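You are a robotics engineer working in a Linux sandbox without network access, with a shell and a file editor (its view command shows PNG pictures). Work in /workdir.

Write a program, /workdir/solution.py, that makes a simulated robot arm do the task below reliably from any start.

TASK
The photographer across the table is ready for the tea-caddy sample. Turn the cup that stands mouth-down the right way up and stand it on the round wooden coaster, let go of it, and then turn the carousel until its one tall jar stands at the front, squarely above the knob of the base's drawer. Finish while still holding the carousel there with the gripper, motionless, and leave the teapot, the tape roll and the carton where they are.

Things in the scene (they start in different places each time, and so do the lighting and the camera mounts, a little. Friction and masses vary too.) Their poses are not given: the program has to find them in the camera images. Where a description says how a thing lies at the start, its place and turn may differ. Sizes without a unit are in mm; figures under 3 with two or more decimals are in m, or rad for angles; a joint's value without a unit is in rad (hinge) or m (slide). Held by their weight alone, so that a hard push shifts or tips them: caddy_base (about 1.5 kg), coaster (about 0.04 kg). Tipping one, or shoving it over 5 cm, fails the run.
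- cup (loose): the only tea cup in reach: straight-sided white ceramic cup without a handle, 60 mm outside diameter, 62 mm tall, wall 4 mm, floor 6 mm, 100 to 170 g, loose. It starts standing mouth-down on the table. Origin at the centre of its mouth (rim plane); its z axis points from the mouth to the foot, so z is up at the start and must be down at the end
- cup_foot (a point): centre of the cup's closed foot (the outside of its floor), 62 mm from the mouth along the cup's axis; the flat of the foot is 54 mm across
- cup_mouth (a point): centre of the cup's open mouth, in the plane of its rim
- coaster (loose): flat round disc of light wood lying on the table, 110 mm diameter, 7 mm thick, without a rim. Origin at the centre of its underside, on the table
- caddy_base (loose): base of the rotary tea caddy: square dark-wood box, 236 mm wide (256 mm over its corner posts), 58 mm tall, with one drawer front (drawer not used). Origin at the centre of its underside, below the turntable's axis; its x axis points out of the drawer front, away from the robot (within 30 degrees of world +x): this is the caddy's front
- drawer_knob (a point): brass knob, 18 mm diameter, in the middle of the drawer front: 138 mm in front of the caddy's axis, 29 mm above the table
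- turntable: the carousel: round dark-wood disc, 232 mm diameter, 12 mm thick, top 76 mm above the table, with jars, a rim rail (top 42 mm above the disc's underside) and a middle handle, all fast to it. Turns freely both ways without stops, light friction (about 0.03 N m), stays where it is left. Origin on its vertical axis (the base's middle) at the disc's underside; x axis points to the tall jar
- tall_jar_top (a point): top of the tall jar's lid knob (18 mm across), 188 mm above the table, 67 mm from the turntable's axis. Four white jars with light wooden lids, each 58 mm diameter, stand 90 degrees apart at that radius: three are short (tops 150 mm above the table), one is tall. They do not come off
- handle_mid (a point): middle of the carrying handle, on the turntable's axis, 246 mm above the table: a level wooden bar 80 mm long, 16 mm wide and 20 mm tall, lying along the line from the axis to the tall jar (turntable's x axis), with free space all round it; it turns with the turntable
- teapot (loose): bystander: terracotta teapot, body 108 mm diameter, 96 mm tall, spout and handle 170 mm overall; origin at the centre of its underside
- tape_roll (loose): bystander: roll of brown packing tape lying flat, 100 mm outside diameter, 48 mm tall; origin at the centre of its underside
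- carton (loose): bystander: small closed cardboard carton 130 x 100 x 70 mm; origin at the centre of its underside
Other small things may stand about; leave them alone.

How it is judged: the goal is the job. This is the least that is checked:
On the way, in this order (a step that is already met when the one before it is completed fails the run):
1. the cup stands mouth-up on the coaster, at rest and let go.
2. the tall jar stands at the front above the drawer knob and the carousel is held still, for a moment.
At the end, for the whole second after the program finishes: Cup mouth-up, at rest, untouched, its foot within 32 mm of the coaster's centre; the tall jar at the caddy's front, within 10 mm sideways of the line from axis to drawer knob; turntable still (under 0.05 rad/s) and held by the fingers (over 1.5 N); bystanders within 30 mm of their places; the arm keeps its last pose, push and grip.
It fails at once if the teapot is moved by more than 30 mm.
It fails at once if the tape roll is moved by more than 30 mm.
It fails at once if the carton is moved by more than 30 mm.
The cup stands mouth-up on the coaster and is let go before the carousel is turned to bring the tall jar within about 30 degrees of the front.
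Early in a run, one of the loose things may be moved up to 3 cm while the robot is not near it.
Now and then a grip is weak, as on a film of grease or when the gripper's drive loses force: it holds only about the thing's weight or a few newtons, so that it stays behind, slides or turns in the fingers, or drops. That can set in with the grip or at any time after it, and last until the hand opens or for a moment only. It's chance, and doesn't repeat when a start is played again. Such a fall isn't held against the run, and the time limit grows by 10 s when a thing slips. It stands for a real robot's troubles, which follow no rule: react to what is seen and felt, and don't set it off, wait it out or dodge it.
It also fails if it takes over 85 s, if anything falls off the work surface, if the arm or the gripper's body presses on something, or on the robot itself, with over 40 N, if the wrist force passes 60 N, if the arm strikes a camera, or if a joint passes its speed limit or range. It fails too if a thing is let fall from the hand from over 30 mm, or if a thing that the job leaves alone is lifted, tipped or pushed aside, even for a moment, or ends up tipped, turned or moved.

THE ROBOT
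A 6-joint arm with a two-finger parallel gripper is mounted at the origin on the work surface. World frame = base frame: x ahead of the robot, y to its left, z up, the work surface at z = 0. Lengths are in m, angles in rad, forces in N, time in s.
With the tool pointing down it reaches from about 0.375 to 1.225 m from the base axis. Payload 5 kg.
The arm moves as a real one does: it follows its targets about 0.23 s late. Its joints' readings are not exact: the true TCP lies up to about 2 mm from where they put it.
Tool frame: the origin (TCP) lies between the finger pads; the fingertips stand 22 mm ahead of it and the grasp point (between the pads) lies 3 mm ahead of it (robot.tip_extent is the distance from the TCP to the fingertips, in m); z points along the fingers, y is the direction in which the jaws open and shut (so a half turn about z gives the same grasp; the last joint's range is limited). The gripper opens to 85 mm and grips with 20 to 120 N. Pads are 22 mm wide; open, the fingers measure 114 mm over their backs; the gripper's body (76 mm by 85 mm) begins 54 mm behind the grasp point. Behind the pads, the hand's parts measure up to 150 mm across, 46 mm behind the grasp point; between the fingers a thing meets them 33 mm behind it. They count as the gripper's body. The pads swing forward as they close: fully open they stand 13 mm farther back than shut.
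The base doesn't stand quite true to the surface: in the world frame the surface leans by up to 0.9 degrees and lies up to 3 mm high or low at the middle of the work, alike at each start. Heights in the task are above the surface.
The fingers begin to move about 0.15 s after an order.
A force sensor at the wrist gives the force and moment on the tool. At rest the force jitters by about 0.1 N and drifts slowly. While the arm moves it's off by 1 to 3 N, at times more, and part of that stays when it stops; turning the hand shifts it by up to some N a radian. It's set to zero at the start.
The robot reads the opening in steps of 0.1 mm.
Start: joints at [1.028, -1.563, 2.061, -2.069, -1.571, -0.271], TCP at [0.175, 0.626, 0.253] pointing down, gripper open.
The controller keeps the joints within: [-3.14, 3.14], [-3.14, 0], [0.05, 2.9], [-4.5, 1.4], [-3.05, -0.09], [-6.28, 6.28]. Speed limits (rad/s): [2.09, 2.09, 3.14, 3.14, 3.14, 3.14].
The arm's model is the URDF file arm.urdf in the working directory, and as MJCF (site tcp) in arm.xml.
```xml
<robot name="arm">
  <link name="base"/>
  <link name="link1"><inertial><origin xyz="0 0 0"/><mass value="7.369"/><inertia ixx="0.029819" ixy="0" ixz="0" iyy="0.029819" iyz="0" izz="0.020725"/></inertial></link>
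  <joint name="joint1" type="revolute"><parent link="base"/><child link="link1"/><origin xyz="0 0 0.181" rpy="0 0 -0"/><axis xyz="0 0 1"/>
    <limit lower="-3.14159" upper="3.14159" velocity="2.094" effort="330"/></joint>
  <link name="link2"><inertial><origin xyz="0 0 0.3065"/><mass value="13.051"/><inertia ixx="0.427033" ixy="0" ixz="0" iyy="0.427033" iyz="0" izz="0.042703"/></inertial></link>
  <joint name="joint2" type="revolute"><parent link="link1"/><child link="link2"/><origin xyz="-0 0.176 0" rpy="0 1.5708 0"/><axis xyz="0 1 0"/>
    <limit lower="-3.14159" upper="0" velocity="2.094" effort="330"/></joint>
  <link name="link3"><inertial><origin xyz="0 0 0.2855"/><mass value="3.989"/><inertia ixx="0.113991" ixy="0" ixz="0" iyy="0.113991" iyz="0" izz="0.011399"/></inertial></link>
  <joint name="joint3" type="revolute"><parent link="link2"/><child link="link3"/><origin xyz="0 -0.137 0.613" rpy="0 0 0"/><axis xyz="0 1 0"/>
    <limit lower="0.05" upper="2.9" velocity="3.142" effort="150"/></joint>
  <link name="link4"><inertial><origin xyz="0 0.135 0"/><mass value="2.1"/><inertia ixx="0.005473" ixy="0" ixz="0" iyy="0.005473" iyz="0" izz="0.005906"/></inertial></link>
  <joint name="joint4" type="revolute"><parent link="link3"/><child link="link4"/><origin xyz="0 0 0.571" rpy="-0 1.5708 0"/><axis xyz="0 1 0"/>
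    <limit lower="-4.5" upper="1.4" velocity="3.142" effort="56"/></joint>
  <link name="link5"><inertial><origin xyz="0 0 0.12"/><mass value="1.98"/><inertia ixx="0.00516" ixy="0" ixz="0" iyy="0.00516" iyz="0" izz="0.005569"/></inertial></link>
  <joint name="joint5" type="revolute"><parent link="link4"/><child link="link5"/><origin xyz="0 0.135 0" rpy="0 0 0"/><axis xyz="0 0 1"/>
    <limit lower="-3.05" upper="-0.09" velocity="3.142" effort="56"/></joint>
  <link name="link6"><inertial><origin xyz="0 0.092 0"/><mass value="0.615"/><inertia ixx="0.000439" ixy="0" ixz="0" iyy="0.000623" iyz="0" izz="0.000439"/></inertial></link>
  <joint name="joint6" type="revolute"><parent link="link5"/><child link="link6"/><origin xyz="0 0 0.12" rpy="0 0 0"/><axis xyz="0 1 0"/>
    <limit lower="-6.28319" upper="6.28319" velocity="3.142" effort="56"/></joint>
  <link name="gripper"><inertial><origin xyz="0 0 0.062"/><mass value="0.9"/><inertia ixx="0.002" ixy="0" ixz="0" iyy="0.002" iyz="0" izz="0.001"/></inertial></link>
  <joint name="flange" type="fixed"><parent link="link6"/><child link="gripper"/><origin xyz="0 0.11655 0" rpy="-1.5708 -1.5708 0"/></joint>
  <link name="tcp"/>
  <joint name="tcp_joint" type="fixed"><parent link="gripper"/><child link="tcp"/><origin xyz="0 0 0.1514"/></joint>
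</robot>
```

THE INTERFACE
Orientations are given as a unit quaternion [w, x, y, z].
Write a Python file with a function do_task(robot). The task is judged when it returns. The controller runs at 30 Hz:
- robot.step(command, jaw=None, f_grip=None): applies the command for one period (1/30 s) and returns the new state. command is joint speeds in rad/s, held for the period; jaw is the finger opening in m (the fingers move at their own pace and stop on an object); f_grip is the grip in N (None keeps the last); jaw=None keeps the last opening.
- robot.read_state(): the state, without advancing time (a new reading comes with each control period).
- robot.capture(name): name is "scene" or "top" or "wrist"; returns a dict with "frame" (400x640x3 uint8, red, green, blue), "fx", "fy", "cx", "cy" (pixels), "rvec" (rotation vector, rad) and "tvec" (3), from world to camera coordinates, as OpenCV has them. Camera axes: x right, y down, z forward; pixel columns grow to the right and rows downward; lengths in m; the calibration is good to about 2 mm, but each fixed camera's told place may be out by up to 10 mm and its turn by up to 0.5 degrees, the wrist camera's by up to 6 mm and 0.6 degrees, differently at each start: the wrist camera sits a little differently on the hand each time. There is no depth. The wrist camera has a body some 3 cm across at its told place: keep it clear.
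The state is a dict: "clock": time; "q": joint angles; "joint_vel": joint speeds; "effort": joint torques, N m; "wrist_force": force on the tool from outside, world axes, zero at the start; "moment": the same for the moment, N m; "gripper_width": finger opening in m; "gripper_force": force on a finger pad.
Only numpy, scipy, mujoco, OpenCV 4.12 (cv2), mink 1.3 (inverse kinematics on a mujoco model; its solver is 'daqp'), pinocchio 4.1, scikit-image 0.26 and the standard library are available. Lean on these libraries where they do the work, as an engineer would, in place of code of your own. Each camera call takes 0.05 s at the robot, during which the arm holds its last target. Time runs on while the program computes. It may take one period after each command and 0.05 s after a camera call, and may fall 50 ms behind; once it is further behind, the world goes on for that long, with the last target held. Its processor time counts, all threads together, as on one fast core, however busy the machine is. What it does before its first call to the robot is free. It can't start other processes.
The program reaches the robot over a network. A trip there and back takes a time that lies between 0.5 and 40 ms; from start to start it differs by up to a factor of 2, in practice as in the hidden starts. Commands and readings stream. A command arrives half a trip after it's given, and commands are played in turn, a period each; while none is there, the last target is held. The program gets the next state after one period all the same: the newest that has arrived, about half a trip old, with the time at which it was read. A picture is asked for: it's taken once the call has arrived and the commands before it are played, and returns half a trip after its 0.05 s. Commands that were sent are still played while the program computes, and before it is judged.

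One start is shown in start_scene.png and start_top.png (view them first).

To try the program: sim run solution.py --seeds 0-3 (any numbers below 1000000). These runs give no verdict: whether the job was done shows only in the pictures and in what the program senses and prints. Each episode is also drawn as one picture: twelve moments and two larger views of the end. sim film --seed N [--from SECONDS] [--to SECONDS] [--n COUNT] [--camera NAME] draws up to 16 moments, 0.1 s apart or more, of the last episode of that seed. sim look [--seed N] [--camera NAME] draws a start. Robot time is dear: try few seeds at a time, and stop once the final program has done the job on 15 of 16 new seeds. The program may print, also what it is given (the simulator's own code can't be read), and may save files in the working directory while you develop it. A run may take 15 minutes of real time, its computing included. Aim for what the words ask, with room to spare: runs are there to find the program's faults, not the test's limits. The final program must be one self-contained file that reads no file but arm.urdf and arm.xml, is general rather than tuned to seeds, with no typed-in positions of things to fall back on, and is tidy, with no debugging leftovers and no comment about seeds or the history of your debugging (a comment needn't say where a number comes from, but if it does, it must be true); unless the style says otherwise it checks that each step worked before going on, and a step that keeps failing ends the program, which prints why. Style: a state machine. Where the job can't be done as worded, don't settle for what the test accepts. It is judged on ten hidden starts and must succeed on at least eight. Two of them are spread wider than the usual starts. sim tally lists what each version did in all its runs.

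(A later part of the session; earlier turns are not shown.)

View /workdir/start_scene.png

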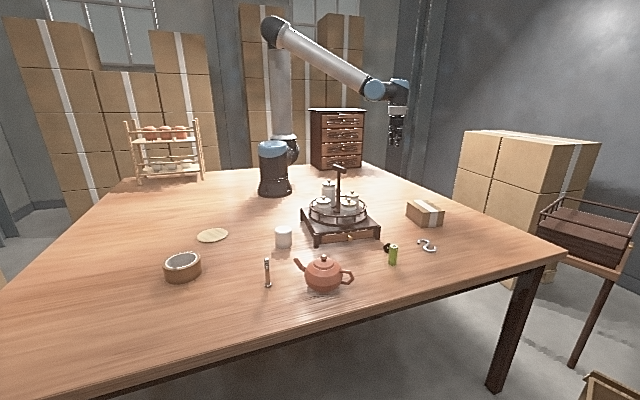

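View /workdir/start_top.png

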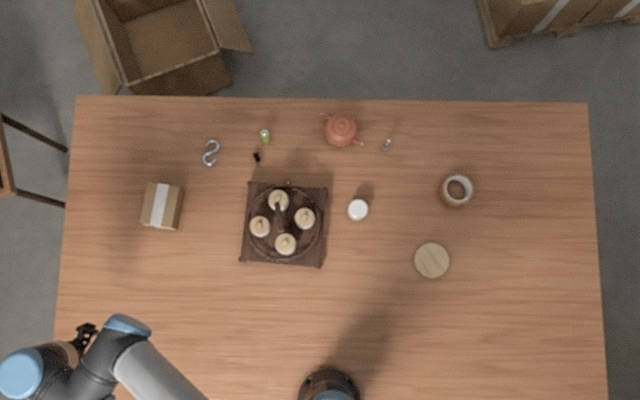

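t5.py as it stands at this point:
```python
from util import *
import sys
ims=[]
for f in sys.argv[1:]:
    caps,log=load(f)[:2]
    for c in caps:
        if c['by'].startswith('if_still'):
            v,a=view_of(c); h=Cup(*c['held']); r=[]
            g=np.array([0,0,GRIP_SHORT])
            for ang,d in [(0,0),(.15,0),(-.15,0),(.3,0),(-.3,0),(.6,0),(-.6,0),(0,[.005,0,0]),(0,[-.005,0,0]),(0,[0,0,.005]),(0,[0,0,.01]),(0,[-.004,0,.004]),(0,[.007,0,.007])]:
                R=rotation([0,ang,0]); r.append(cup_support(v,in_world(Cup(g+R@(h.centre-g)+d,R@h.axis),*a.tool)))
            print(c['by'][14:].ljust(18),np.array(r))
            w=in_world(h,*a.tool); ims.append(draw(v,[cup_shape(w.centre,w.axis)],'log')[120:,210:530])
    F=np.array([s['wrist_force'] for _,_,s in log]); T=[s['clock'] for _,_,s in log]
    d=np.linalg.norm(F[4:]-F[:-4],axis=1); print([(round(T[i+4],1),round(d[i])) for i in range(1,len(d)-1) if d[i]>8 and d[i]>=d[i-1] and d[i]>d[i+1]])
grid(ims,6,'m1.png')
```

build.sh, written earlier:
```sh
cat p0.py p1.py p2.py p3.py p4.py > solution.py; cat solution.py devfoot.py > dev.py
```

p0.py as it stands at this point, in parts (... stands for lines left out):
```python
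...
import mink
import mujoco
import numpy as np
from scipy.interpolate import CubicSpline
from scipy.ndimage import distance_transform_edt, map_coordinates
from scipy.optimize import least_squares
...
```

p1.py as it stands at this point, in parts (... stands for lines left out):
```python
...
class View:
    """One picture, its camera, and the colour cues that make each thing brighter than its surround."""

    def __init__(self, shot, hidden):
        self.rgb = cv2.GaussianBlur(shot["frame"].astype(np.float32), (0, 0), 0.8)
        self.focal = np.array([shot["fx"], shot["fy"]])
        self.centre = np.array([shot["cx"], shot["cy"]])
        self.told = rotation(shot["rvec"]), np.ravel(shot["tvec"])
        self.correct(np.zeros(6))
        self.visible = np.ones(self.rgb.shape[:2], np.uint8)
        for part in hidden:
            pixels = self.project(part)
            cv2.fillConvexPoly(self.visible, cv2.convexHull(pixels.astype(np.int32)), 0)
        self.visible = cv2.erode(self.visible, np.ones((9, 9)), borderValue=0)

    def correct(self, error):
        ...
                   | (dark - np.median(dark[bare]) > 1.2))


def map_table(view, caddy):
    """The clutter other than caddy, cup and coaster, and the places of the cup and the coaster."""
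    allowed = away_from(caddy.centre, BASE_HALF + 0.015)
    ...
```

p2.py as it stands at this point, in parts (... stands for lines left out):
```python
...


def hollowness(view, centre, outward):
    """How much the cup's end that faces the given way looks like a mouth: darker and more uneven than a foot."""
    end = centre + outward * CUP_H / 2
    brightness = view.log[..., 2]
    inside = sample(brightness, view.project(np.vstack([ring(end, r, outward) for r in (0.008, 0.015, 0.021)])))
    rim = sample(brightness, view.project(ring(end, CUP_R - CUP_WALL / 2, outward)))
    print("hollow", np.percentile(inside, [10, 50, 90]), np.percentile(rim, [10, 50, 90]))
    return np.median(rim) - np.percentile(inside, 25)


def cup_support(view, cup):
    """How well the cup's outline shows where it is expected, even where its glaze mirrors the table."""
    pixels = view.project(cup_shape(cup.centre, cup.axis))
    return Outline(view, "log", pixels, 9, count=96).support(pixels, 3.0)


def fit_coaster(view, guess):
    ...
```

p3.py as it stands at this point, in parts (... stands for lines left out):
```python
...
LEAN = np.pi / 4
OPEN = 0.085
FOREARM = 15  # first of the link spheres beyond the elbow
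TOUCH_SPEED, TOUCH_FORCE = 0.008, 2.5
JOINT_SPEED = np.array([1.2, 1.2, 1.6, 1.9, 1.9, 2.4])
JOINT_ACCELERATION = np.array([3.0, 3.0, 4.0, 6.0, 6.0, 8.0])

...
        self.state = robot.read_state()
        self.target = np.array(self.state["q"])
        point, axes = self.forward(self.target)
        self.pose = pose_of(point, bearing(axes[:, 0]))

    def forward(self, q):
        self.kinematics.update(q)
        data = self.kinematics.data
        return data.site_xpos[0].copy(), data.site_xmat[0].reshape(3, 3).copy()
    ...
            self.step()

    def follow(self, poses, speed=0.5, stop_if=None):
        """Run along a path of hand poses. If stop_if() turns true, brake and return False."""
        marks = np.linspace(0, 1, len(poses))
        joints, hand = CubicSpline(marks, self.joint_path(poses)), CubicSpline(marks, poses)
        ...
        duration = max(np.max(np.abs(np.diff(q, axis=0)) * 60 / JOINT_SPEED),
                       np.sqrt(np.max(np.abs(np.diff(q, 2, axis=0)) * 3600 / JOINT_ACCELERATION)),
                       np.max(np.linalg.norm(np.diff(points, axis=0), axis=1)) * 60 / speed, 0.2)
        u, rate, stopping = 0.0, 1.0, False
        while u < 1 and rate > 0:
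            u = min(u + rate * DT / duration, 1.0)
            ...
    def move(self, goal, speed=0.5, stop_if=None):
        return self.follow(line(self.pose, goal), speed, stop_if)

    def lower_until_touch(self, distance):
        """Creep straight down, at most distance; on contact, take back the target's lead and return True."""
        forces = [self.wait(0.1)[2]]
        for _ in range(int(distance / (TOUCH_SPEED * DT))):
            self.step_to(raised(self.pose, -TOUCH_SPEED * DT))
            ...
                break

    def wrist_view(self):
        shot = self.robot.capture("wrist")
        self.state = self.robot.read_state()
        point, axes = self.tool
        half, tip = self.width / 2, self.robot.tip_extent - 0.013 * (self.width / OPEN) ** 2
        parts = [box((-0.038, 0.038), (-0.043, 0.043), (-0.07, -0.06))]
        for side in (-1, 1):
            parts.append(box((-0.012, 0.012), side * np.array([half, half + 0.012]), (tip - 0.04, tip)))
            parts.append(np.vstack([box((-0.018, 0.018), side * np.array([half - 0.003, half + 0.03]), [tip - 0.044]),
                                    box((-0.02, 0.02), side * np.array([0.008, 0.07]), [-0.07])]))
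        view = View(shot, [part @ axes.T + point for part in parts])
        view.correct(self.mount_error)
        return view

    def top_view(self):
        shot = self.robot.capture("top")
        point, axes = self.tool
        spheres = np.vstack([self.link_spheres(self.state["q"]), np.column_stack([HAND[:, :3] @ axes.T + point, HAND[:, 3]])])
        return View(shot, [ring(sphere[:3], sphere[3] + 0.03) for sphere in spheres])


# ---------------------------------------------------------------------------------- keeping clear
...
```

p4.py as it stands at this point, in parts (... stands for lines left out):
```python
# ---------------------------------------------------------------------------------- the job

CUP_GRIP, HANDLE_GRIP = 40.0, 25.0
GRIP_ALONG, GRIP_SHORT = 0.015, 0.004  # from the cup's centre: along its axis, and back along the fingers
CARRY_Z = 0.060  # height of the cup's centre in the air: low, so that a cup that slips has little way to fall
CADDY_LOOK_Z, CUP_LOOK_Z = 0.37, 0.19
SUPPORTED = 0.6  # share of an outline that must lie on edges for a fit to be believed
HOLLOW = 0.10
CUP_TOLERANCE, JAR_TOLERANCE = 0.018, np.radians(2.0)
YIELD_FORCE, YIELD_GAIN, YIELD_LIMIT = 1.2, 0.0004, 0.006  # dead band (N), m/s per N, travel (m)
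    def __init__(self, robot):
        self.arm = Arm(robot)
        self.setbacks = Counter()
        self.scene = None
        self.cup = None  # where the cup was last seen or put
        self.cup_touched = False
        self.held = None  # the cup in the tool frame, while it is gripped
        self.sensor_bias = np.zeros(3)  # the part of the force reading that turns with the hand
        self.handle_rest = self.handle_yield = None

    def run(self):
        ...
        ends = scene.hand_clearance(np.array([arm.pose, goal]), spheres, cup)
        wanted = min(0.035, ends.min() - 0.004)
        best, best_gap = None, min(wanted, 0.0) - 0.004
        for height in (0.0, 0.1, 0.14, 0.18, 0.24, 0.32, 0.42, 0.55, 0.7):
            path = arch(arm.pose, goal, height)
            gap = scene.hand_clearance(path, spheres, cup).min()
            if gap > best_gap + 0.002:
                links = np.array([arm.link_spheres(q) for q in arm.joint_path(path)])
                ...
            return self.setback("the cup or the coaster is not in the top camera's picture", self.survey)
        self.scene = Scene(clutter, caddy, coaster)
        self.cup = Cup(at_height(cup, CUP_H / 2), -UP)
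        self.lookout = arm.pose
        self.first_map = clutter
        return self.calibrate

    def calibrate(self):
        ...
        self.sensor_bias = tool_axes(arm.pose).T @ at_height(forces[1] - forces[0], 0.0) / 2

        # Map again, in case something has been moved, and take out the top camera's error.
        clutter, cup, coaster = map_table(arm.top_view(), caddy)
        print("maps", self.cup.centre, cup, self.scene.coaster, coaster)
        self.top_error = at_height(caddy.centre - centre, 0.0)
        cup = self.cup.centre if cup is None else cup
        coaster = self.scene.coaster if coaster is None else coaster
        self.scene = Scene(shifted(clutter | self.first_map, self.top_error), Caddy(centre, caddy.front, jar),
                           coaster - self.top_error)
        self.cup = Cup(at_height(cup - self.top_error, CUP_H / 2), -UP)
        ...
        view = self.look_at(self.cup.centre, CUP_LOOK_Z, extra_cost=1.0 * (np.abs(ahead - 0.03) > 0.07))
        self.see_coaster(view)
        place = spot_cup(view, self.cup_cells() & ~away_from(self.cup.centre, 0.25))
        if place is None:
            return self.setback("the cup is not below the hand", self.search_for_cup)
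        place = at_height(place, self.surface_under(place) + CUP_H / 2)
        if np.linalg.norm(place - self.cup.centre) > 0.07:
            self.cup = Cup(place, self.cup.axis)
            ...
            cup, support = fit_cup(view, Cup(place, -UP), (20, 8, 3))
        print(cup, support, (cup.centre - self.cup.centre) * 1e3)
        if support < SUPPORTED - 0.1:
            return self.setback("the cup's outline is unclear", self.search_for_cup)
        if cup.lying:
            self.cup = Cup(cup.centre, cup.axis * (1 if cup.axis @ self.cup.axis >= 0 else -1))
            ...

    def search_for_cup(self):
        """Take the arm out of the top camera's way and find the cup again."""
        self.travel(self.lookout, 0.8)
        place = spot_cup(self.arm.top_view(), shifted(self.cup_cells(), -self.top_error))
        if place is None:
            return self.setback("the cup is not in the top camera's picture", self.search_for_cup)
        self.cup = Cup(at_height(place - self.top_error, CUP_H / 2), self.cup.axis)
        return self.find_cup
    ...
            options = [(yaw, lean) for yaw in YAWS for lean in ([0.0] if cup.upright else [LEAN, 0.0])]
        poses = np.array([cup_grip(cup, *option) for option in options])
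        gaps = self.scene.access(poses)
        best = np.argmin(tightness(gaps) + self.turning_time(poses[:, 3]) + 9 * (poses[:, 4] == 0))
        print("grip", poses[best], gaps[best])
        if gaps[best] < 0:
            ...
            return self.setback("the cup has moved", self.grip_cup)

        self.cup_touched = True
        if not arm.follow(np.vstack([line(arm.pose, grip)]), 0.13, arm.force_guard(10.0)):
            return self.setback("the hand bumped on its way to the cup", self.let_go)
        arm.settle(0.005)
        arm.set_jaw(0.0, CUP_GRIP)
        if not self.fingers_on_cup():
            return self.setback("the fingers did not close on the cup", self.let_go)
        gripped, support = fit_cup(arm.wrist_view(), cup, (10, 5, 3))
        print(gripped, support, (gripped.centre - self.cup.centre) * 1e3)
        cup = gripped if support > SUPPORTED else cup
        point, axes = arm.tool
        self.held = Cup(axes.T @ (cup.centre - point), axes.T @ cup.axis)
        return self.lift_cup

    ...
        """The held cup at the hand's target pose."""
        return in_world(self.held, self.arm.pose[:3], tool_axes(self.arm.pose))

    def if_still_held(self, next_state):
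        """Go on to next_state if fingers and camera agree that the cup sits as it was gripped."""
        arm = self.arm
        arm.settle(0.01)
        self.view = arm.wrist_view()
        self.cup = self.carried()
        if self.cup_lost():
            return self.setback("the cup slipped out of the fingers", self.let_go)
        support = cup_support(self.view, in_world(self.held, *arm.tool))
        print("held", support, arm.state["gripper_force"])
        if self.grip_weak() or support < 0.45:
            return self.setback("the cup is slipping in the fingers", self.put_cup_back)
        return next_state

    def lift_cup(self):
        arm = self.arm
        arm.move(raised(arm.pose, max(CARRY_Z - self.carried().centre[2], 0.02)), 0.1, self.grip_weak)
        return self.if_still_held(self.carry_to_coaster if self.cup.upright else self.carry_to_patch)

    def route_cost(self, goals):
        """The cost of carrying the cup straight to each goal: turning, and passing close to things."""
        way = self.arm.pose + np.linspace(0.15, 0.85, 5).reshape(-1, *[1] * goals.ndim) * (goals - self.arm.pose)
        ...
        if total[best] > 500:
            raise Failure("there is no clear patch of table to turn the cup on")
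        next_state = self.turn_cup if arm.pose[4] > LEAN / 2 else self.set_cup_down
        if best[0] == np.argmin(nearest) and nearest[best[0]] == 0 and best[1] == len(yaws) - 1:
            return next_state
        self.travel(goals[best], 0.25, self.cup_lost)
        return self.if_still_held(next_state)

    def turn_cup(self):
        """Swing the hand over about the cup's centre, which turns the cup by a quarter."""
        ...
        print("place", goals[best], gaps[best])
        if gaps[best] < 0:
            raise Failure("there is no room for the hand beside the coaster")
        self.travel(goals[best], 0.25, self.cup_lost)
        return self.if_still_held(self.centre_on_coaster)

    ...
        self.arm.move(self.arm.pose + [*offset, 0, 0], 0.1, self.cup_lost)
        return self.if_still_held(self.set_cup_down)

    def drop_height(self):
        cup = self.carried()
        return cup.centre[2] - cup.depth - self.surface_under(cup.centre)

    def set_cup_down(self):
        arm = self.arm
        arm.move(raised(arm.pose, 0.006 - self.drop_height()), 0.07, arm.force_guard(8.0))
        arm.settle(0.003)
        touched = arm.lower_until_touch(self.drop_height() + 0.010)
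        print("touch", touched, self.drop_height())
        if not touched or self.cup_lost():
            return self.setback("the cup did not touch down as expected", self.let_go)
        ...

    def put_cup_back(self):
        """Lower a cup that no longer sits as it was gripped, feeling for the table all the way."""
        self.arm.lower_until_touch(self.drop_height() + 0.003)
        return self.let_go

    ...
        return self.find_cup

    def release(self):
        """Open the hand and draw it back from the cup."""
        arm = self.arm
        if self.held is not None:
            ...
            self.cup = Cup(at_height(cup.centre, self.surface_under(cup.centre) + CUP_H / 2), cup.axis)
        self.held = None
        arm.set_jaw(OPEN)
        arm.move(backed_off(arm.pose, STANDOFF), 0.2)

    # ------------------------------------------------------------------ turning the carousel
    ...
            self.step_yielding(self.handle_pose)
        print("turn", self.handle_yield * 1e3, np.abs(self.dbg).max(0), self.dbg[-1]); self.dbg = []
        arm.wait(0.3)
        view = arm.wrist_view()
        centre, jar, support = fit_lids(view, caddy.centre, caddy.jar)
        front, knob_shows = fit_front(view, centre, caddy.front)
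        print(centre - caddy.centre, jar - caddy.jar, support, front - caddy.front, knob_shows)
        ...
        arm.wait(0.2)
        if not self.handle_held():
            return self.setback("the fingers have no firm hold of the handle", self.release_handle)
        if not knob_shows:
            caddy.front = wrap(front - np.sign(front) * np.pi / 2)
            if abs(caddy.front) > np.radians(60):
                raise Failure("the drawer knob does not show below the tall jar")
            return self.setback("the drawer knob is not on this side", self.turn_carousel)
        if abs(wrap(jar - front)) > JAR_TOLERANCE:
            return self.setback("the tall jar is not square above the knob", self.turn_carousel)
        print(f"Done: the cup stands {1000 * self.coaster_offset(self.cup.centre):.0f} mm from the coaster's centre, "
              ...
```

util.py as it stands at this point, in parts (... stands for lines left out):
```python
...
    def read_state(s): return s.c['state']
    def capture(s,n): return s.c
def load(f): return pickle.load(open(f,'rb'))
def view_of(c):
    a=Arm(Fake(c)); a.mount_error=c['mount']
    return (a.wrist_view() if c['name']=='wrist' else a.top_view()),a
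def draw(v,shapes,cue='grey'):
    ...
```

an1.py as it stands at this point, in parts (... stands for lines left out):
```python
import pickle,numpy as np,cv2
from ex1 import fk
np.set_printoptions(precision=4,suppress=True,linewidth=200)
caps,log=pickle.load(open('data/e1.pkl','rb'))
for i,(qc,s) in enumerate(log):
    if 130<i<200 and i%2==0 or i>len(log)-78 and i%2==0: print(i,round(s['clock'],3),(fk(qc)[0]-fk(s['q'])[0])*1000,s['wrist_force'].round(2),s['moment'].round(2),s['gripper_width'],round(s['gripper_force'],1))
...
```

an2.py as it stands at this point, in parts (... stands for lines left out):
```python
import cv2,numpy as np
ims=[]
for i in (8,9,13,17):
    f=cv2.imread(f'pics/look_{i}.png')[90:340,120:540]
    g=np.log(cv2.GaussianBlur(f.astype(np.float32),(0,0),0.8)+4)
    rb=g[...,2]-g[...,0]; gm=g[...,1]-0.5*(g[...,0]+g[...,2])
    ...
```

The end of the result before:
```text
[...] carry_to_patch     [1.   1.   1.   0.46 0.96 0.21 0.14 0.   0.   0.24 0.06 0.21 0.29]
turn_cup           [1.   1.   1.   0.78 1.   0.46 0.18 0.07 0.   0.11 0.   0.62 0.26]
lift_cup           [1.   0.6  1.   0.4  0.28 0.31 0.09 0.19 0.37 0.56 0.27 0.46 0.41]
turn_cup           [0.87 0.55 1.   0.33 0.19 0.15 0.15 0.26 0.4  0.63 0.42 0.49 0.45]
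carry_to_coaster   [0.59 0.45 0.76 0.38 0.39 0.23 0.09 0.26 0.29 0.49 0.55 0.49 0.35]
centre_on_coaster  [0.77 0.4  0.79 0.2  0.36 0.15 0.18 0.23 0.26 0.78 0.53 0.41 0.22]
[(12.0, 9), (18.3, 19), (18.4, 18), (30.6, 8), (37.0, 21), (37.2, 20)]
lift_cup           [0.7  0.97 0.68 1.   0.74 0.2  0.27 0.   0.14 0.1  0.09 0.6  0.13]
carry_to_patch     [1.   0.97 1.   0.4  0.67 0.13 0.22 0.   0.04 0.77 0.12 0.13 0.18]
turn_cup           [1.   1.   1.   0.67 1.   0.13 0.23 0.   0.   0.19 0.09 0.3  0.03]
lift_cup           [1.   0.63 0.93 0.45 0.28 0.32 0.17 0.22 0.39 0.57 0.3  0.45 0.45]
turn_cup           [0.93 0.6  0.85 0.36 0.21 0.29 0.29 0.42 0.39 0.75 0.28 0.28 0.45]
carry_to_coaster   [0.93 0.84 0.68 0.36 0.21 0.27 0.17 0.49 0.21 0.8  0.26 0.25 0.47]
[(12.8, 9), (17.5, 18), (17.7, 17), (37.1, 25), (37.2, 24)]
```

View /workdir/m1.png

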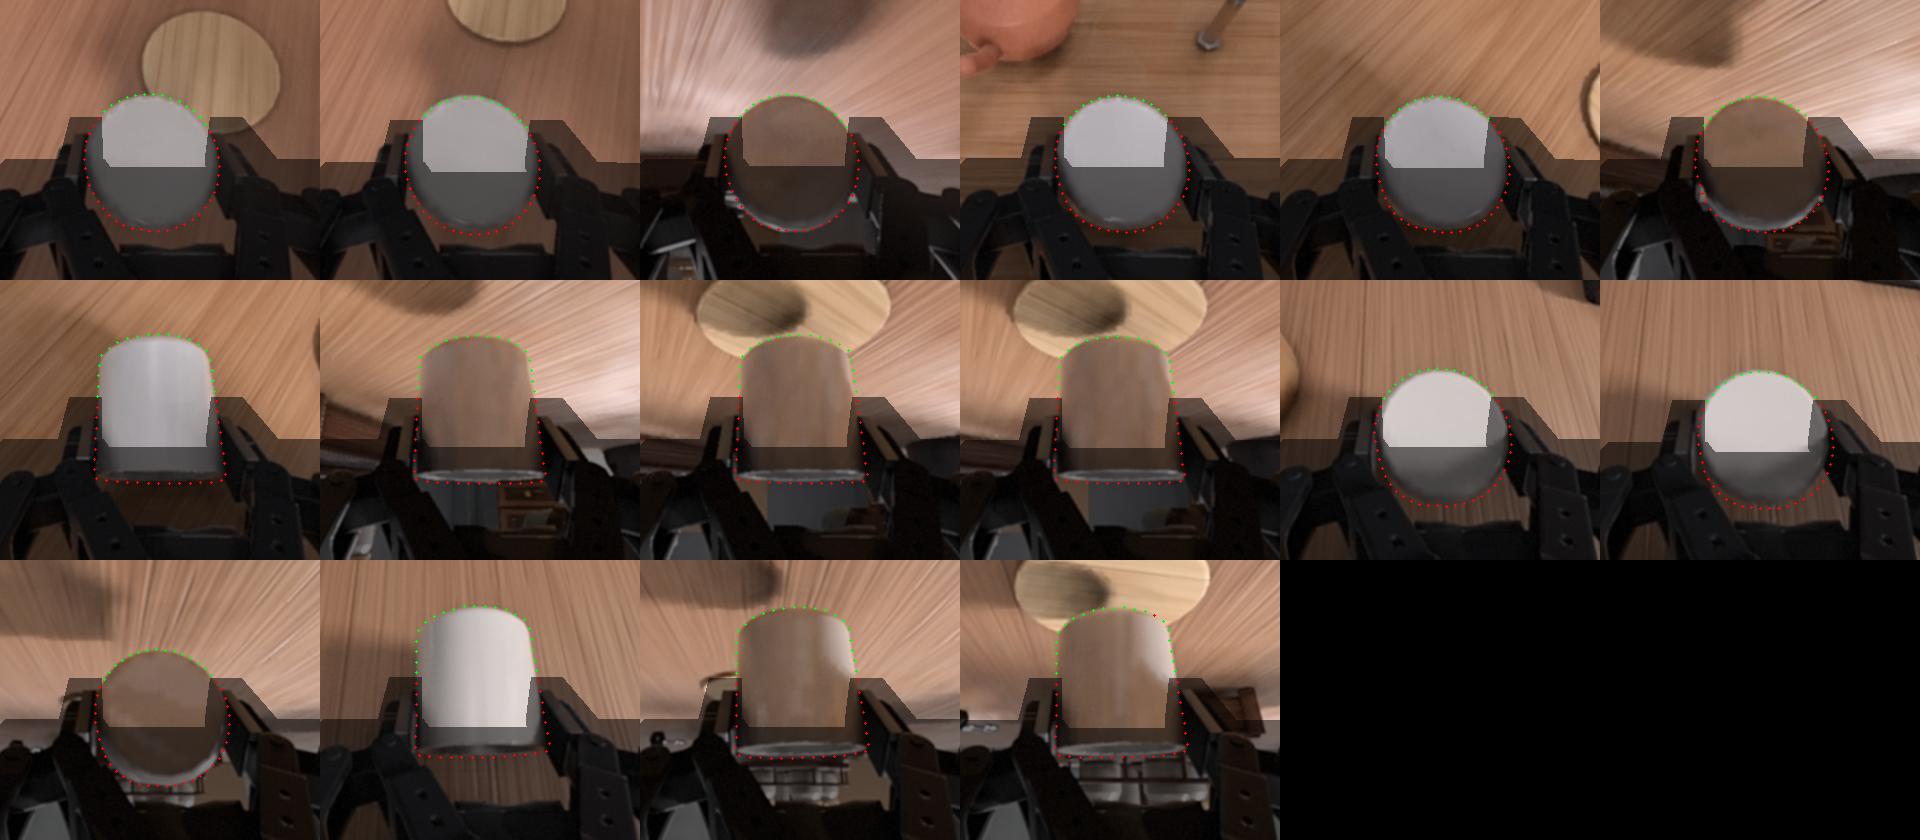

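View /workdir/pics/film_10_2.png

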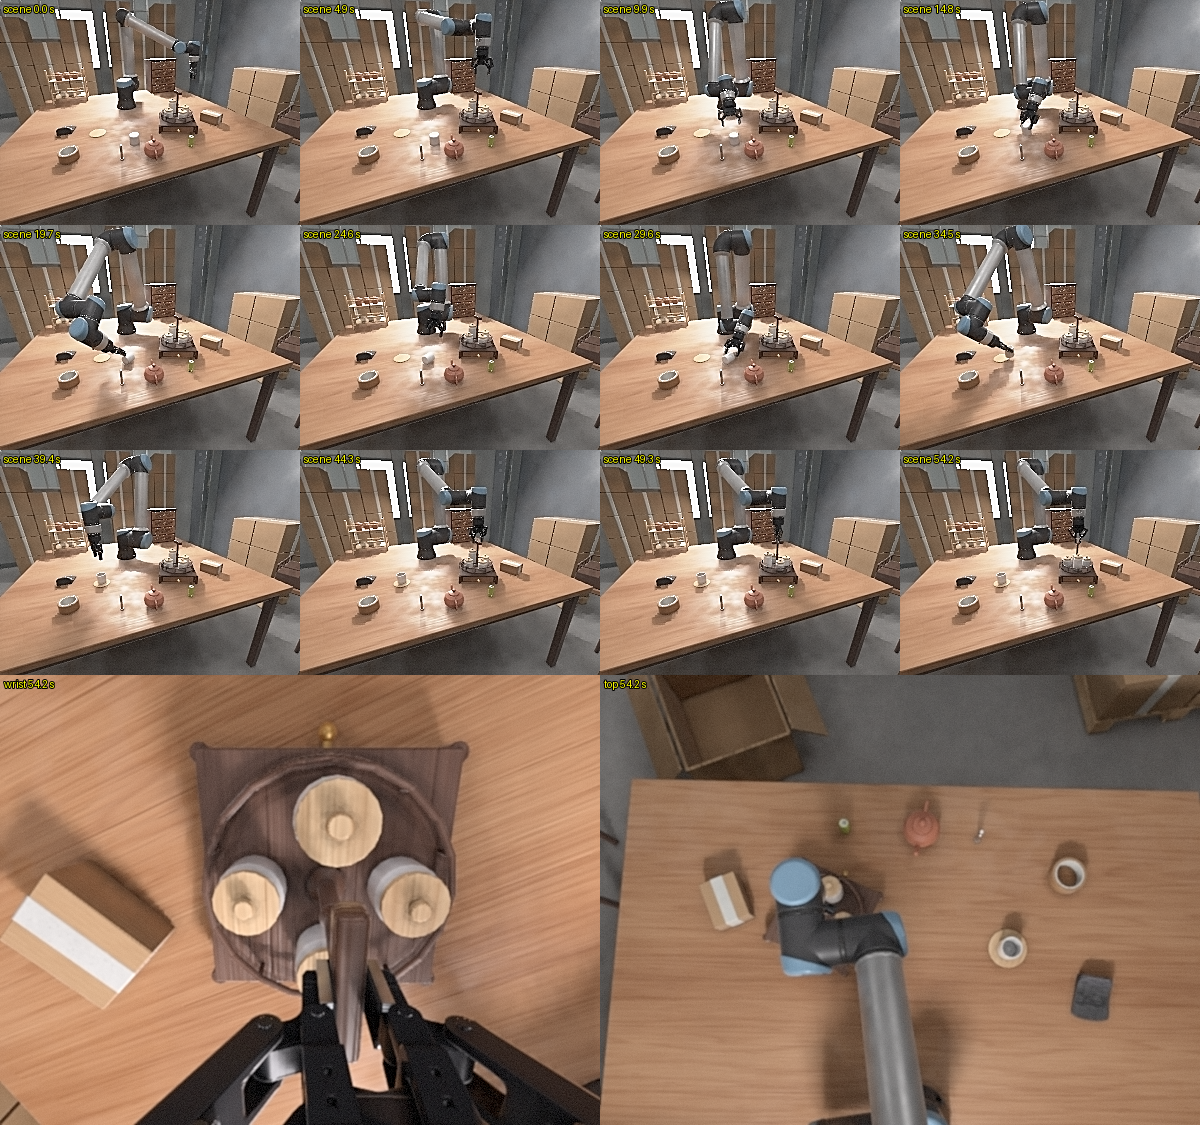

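```bash
cd /workdir; python - <<'E'
def rep(a,b):
    global s
    assert a in s, a
    s=s.replace(a,b)
s=open('p0.py').read()
rep("import CubicSpline","import BPoly, CubicSpline")
open('p0.py','w').write(s)

s=open('p1.py').read()
rep('''    def __init__(self, shot, hidden):
''','''    def __init__(self, shot):
''')
rep('''        for part in hidden:
            pixels = self.project(part)
            cv2.fillConvexPoly(self.visible, cv2.convexHull(pixels.astype(np.int32)), 0)
''','''        self.tool = None  # for a wrist picture: the tool's position and axes when it was taken

    def hide(self, parts):
        """Mark what lies behind the given convex parts of the robot as not visible."""
        for part in parts:
            cv2.fillConvexPoly(self.visible, cv2.convexHull(self.project(part).astype(np.int32)), 0)
''')
a=s.index("def map_table")
s=s[:a]+'''def map_table(view, caddy, earlier=(None, None)):
    """The clutter other than caddy, cup and coaster, and the places of the cup and the coaster.

    Given their earlier places, it looks only near those, and keeps them if the arm is in the way.
    """
    clutter = spot_clutter(view) & ~caddy_cells(view, caddy)
    places = []
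    for spot, radius, before in zip((spot_cup, spot_coaster), (CUP_R + 0.024, COASTER_R + 0.014), earlier):
        place = spot(view, away_from(caddy.centre, BASE_HALF + 0.015) if before is None else ~away_from(before, 0.05))
        if place is None and before is not None:
            place, radius = before, radius + 0.03
        if place is not None:
            clutter &= away_from(place, radius)
        places.append(place)
    return clutter, *places


'''
open('p1.py','w').write(s)

s=open('p2.py').read()
rep('''    rim = sample(brightness, view.project(ring(end, CUP_R - CUP_WALL / 2, outward)))
    print("hollow", np.percentile(inside, [10, 50, 90]), np.percentile(rim, [10, 50, 90]))
    return np.median(rim) - np.percentile(inside, 25)
''','''    print("hollow", np.percentile(inside, [10, 50, 90]))
    return np.ptp(np.percentile(inside, [10, 90]))
''')
rep("darker and more uneven than a foot.","a foot is flat and evenly lit.")
rep('''    """How well the cup's outline shows where it is expected, even where its glaze mirrors the table."""
    pixels = view.project(cup_shape(cup.centre, cup.axis))
    return Outline(view, "log", pixels, 9, count=96).support(pixels, 3.0)
''','''    """How well the gripped cup's outline shows where it is expected, even where its glaze mirrors the table."""
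    pixels = view.project(cup_shape(cup.centre, cup.axis))
    outline = Outline(view, "log", pixels, 8, count=96)
    telling = np.abs(outline.normals[:, 1]) > 0.4  # the sides next to the pads stay put when the cup slips
    outline.seen &= telling
    outline.found &= telling
    return outline.support(pixels, 3.5)
''')
open('p2.py','w').write(s)

s=open('p3.py').read()
a,b=s.index("def arch("),s.index("def box(")
s=s[:a]+'''def arch(start, goal, height, straighten=False):
    """A Bezier curve that leaves start upward and comes down on goal, drawn towards the given height.

    With straighten, the fingers point nearly straight down in between.
    """
    over = [raised(pose, max(height - pose[2], 0.0)) for pose in (start, goal)]
    if straighten:
        over = [over[0], *np.repeat(over, 2, axis=0) * [1, 1, 1, 1, 0], over[1]]
    controls = np.array([start, *over, goal])
    return BPoly(controls[:, None], [0, 1])(steps_along(*controls)[:, 0])


'''+s[b:]
rep("TOUCH_SPEED, TOUCH_FORCE = 0.008, 2.5\n","TOUCH_FORCE = 2.5\nLAG_STEPS = 6  # the arm is about this many periods behind its target\n")
rep('''        self.pose = pose_of(point, bearing(axes[:, 0]))
''','''        self.pose = pose_of(point, bearing(axes[:, 0]))
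        view = View(robot.capture("wrist"))
        self.tool_in_camera = view.R @ point + view.t, view.R @ axes
''')
rep("If stop_if() turns true, brake and return False.","If stop_if() turns true, stop where the arm is and return False.")
a,b=s.index("        u, rate, stopping"),s.index("    def move(")
s=s[:a]+'''        u = np.linspace(0, 1, int(duration / DT) + 2)
        eased = 3 * u ** 2 - 2 * u ** 3
        for k in range(1, len(u)):
            self.step(joints(eased[k]))
            if stop_if is not None and stop_if():
                reached = eased[max(k - LAG_STEPS, 0)]
                for _ in range(LAG_STEPS):
                    self.step(joints(reached))
                self.pose = hand(reached)
                return False
        self.pose = poses[-1]
        return True

'''+s[b:]
rep("def lower_until_touch(self, distance):","def lower_until_touch(self, distance, speed):")
s=s.replace("TOUCH_SPEED","speed")
rep('''        shot = self.robot.capture("wrist")
        self.state = self.robot.read_state()
        point, axes = self.tool
''','''        view = View(self.robot.capture("wrist"))
        self.state = self.robot.read_state()
        point, axes = view.tool = view.R.T @ (self.tool_in_camera[0] - view.t), view.R.T @ self.tool_in_camera[1]
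''')
rep("parts = [box((-0.038, 0.038), (-0.043, 0.043), (-0.07, -0.06))]","parts = [box((-0.038, 0.038), (-0.043, 0.043), (-0.09, -0.08))]")
rep('''        view = View(shot, [part @ axes.T + point for part in parts])
        view.correct(self.mount_error)
''','''        view.correct(self.mount_error)
        view.hide([part @ axes.T + point for part in parts])
''')
rep('''        shot = self.robot.capture("top")
''','''        view = View(self.robot.capture("top"))
''')
rep('''        return View(shot, [ring(sphere[:3], sphere[3] + 0.03) for sphere in spheres])
''','''        view.hide([ring(sphere[:3], sphere[3] + 0.02) for sphere in spheres])
        return view
''')
open('p3.py','w').write(s)

s=open('p4.py').read()
rep("CUP_GRIP, HANDLE_GRIP = 40.0, 25.0","CUP_GRIP, HANDLE_GRIP = 30.0, 25.0")
rep("HOLLOW = 0.10","HOLLOW = 0.2  # unevenness of log brightness above which an end of the cup is its mouth")
rep('''        self.scene = None
''','''        self.scene = None
        self.first_clutter = None
        self.top_error = None  # how far from their true places the top camera shows things
''')
rep("self.handle_rest = self.handle_yield = None","self.handle_pose = self.handle_rest = self.handle_yield = None")
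rep('''        for height in (0.0, 0.1, 0.14, 0.18, 0.24, 0.32, 0.42, 0.55, 0.7):
            path = arch(arm.pose, goal, height)
''','''        for height, straighten in ARCHES:
            path = arch(arm.pose, goal, height, straighten)
''')
rep("SUPPORTED = 0.6","ARCHES = ([(height, False) for height in (0.0, 0.1, 0.14, 0.18, 0.24)]\n          + [(height, straighten) for height in (0.2, 0.3, 0.4, 0.5, 0.6) for straighten in (False, True)])\nSUPPORTED = 0.6")
rep('''        self.lookout = arm.pose
        self.first_map = clutter
''','''        self.first_clutter = clutter
''')
rep('''        clutter, cup, coaster = map_table(arm.top_view(), caddy)
''','''        clutter, cup, coaster = map_table(arm.top_view(), caddy, (self.cup.centre, self.scene.coaster))
''')
rep('''        cup = self.cup.centre if cup is None else cup
        coaster = self.scene.coaster if coaster is None else coaster
''','')
rep("self.first_map","self.first_clutter")
rep('''        if place is None:
            return self.setback("the cup is not below the hand", self.search_for_cup)
        place = at_height(place,''','''        place = self.cup.centre if place is None else place
        place = at_height(place,''')
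rep('''self.setback("the cup's outline is unclear", self.search_for_cup)''','''self.setback("the cup does not show below the hand", self.search_for_cup)''')
rep('''        self.travel(self.lookout, 0.8)
''','''        aside = bearing(self.scene.caddy.centre) + 0.4
        self.travel(pose_of(0.62 * heading(aside) + CADDY_LOOK_Z * UP, self.arm.pose[3]), 0.8)
        self.arm.settle(0.02)
''')
rep("+ 9 * (poses[:, 4] == 0))","+ 5 * (poses[:, 4] == 0))")
rep("arm.follow(np.vstack([line(arm.pose, grip)]), 0.13,","arm.move(grip, 0.13,")
rep('''        gripped, support = fit_cup(arm.wrist_view(), cup, (10, 5, 3))
''','''        view = arm.wrist_view()
        gripped, support = fit_cup(view, cup, (14, 6, 3))
''')
rep('''        point, axes = arm.tool
        self.held''','''        point, axes = view.tool
        self.held''')
a,b=s.index("    def if_still_held"),s.index("    def route_cost")
s=s[:a]+'''    def if_still_held(self, next_state):
        """Go on to next_state if fingers and camera agree that the cup sits as it was gripped."""
        self.arm.settle(0.02)
        view = self.arm.wrist_view()
        if self.cup_lost():
            return self.setback("the cup slipped out of the fingers", self.let_go)
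        support = cup_support(view, in_world(self.held, *view.tool))
        print("held", support, self.arm.state["gripper_force"])
        if self.grip_weak() or support < 0.45:
            return self.setback("the cup is slipping in the fingers", self.put_cup_back)
        return next_state

    def lift_cup(self):
        arm = self.arm
        if not arm.move(raised(arm.pose, CARRY_Z - self.carried().centre[2]), 0.1, self.grip_weak):
            return self.if_still_held(self.lift_cup)
        return self.if_still_held(self.carry_to_coaster if self.cup.upright else self.carry_to_patch)

'''+s[b:]
rep('''        if best[0] == np.argmin(nearest) and nearest[best[0]] == 0 and best[1] == len(yaws) - 1:
            return next_state
        self.travel(goals[best], 0.25, self.cup_lost)
        return self.if_still_held(next_state)
''','''        if np.allclose(goals[best], arm.pose, atol=0.001):
            return next_state
        arrived = self.travel(goals[best], 0.25, self.cup_lost)
        return self.if_still_held(next_state if arrived else self.carry_to_patch)
''')
a,b=s.index("        self.travel(goals[best], 0.25, self.cup_lost)\n        return self.if_still_held(self.centre"),s.index("    def drop_height")
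s=s[:a]+'''        if not self.travel(goals[best], 0.25, self.cup_lost):
            return self.if_still_held(self.carry_to_coaster)
        arm.settle(0.01)
        self.see_coaster(arm.wrist_view())
        offset = at_height(scene.coaster - self.carried().centre, 0.0)
        if np.linalg.norm(offset) > 0.008:
            arm.move(arm.pose + [*offset, 0, 0], 0.1)
        return self.if_still_held(self.set_cup_down)

'''+s[b:]
rep('''        arm.move(raised(arm.pose, 0.006 - self.drop_height()), 0.07, arm.force_guard(8.0))
        arm.settle(0.003)
        touched = arm.lower_until_touch(self.drop_height() + 0.010)
''','''        if not arm.move(raised(arm.pose, 0.005 - self.drop_height()), 0.06, arm.force_guard(7.0)):
            return self.setback("the cup touched down early", self.let_go)
        arm.settle(0.003)
        touched = arm.lower_until_touch(self.drop_height() + 0.008, 0.006)
''')
rep("self.arm.lower_until_touch(self.drop_height() + 0.003)","self.arm.lower_until_touch(self.drop_height() + 0.003, 0.010)")
rep('''"""Open the hand and draw it back from the cup."""''','''"""Open the hand and lift it off the cup."""''')
rep("arm.move(backed_off(arm.pose, STANDOFF), 0.2)","arm.move(raised(arm.pose, 0.06), 0.2)")
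a,b=s.index("        if not knob_shows:"),s.index("        if abs(wrap(jar - front)) > JAR")
s=s[:a]+'''        if not knob_shows:
            return self.setback("the drawer knob does not show below the tall jar", self.confirm)
'''+s[b:]
open('p4.py','w').write(s)
E
sh build.sh
python - <<'E'
s=open('util.py').read()
s=s.replace("def view_of(c):\n    a=Arm(Fake(c)); a.mount_error=c['mount']","C0=pickle.load(open('data/e1.pkl','rb'))[0][2]\nA=Arm(Fake(C0))\ndef view_of(c):\n    a=A; a.robot=Fake(c); a.state=c['state']; a.mount_error=c.get('mount',np.zeros(6))")
open('util.py','w').write(s)
E
sed -i 's/\*a.tool/*v.tool/g' t5.py; python t5.py data/r00[567]*
cat > t6.py <<'E'
from util import *
c0=load('data/e1.pkl')[0][0]; ims=[]; L=[]
for i in range(8,56):
    c=dict(c0); c['frame']=cv2.imread(f'pics/look_{i}.png')[...,::-1].copy()
    v,_=view_of(c); cad,jar=spot_caddy(v); cad,yaw=spot_base(v,cad); K=Caddy(cad,spot_front(v,cad,yaw),jar)
    b=[sample(v.yellow,v.project(ring(cad+KNOB_REACH*heading(K.front+k*np.pi/2)+KNOB_H*UP,.005))).max() for k in range(4)]
    if b[0]-max(b[1],b[3])<.04: print(i,np.array(b))
    cl,cup,co=map_table(v,K); L.append((cl,K,cup,co))
    im=np.dstack([rectify(v,v.rgb[...,k].copy(),0.03) for k in (2,1,0)]).astype(np.uint8); im[cl]=(0,0,255)
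    P=lambda p:tuple(int(a) for a in np.round((p[:2]-GRID[0,0])/CELL)[::-1])
    cv2.circle(im,P(cup),3,(255,0,0),-1); cv2.circle(im,P(co),3,(0,255,0),-1)
    ims.append(im[::-1,::-1][10:220,50:370])
grid(ims,6,'m2.png'); pickle.dump(L,open('layouts.pkl','wb'))
E
python t6.py
```

View /workdir/m2.png

```text
lift_cup           [0.84 0.73 0.8  0.57 0.85 0.45 0.39 0.25 0.06 0.32 0.02 0.75 0.09]
carry_to_patch     [0.78 0.8  0.85 0.57 0.85 0.3  0.35 0.19 0.   0.45 0.09 0.53 0.09]
turn_cup           [0.98 0.98 0.85 0.74 0.8  0.49 0.27 0.15 0.04 0.33 0.05 0.9  0.04]
[(11.6, 11), (12.0, 10), (17.6, 22), (17.8, 20)]
lift_cup           [1.   0.62 0.86 0.56 0.77 0.32 0.18 0.08 0.07 0.31 0.09 0.61 0.13]
carry_to_patch     [0.98 0.63 0.84 0.43 0.81 0.32 0.18 0.06 0.05 0.32 0.08 0.64 0.24]
turn_cup           [1.   0.78 0.91 0.64 0.81 0.61 0.32 0.12 0.13 0.14 0.15 1.   0.3 ]
lift_cup           [0.97 0.56 0.62 0.55 0.33 0.37 0.18 0.05 0.15 0.59 0.48 0.41 0.1 ]
turn_cup           [1.   0.71 0.61 0.35 0.18 0.32 0.26 0.22 0.15 0.34 0.52 0.59 0.2 ]
carry_to_coaster   [0.9  0.39 0.47 0.27 0.12 0.36 0.08 0.15 0.03 0.37 0.64 0.56 0.14]
centre_on_coaster  [0.93 0.37 0.47 0.22 0.12 0.36 0.13 0.15 0.03 0.29 0.62 0.61 0.14]
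[(12.0, 9), (18.3, 19), (18.4, 18), (30.6, 8), (37.0, 21), (37.2, 20)]
lift_cup           [0.82 0.69 0.77 0.65 0.74 0.29 0.22 0.33 0.13 0.51 0.17 0.53 0.15]
carry_to_patch     [0.86 0.65 0.82 0.63 0.79 0.27 0.22 0.23 0.15 0.47 0.17 0.69 0.13]
turn_cup           [0.92 0.78 0.93 0.71 0.95 0.36 0.26 0.23 0.21 0.43 0.17 0.73 0.15]
lift_cup           [0.78 0.61 0.59 0.4  0.15 0.23 0.13 0.23 0.   0.62 0.55 0.15 0.05]
turn_cup           [0.95 0.8  0.77 0.55 0.21 0.44 0.38 0.23 0.26 0.42 0.38 0.5  0.24]
carry_to_coaster   [0.82 0.78 0.77 0.3  0.18 0.31 0.18 0.23 0.23 0.53 0.33 0.42 0.24]
[(12.8, 9), (17.5, 18), (17.7, 17), (37.1, 25), (37.2, 24)]
8 [-0.03 -0.09 -0.07 -0.07]
10 [-0.03 -0.07 -0.07 -0.06]
11 [-0.02 -0.05 -0.06 -0.06]
13 [-0.02 -0.06 -0.05 -0.07]
14 [-0.03 -0.06 -0.06 -0.05]
16 [-0.03 -0.07 -0.07 -0.06]
17 [-0.02 -0.06 -0.07 -0.06]
19 [-0.02 -0.05 -0.06 -0.05]
21 [-0.03 -0.07 -0.07 -0.06]
23 [-0.03 -0.06 -0.08 -0.08]
25 [-0.07 -0.06 -0.06 -0.06]
26 [-0.01 -0.05 -0.07 -0.06]
29 [-0.03 -0.07 -0.09 -0.07]
31 [-0.02 -0.06 -0.07 -0.06]
34 [-0.01 -0.05 -0.06 -0.05]
36 [-0.02 -0.07 -0.07 -0.06]
39 [-0.04 -0.07 -0.07 -0.07]
40 [-0.03 -0.07 -0.08 -0.07]
42 [-0.05 -0.09 -0.09 -0.08]
43 [-0.05 -0.07 -0.08 -0.07]
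44 [-0.04 -0.08 -0.09 -0.07]
45 [-0.03 -0.04 -0.05 -0.04]
47 [-0.04 -0.08 -0.08 -0.08]
51 [-0.03 -0.07 -0.07 -0.07]
52 [-0.03 -0.06 -0.07 -0.06]
53 [-0.05 -0.09 -0.09 -0.08]
54 [-0.01 -0.05 -0.05 -0.04]
55 [-0.06 -0.09 -0.08 -0.08]
```

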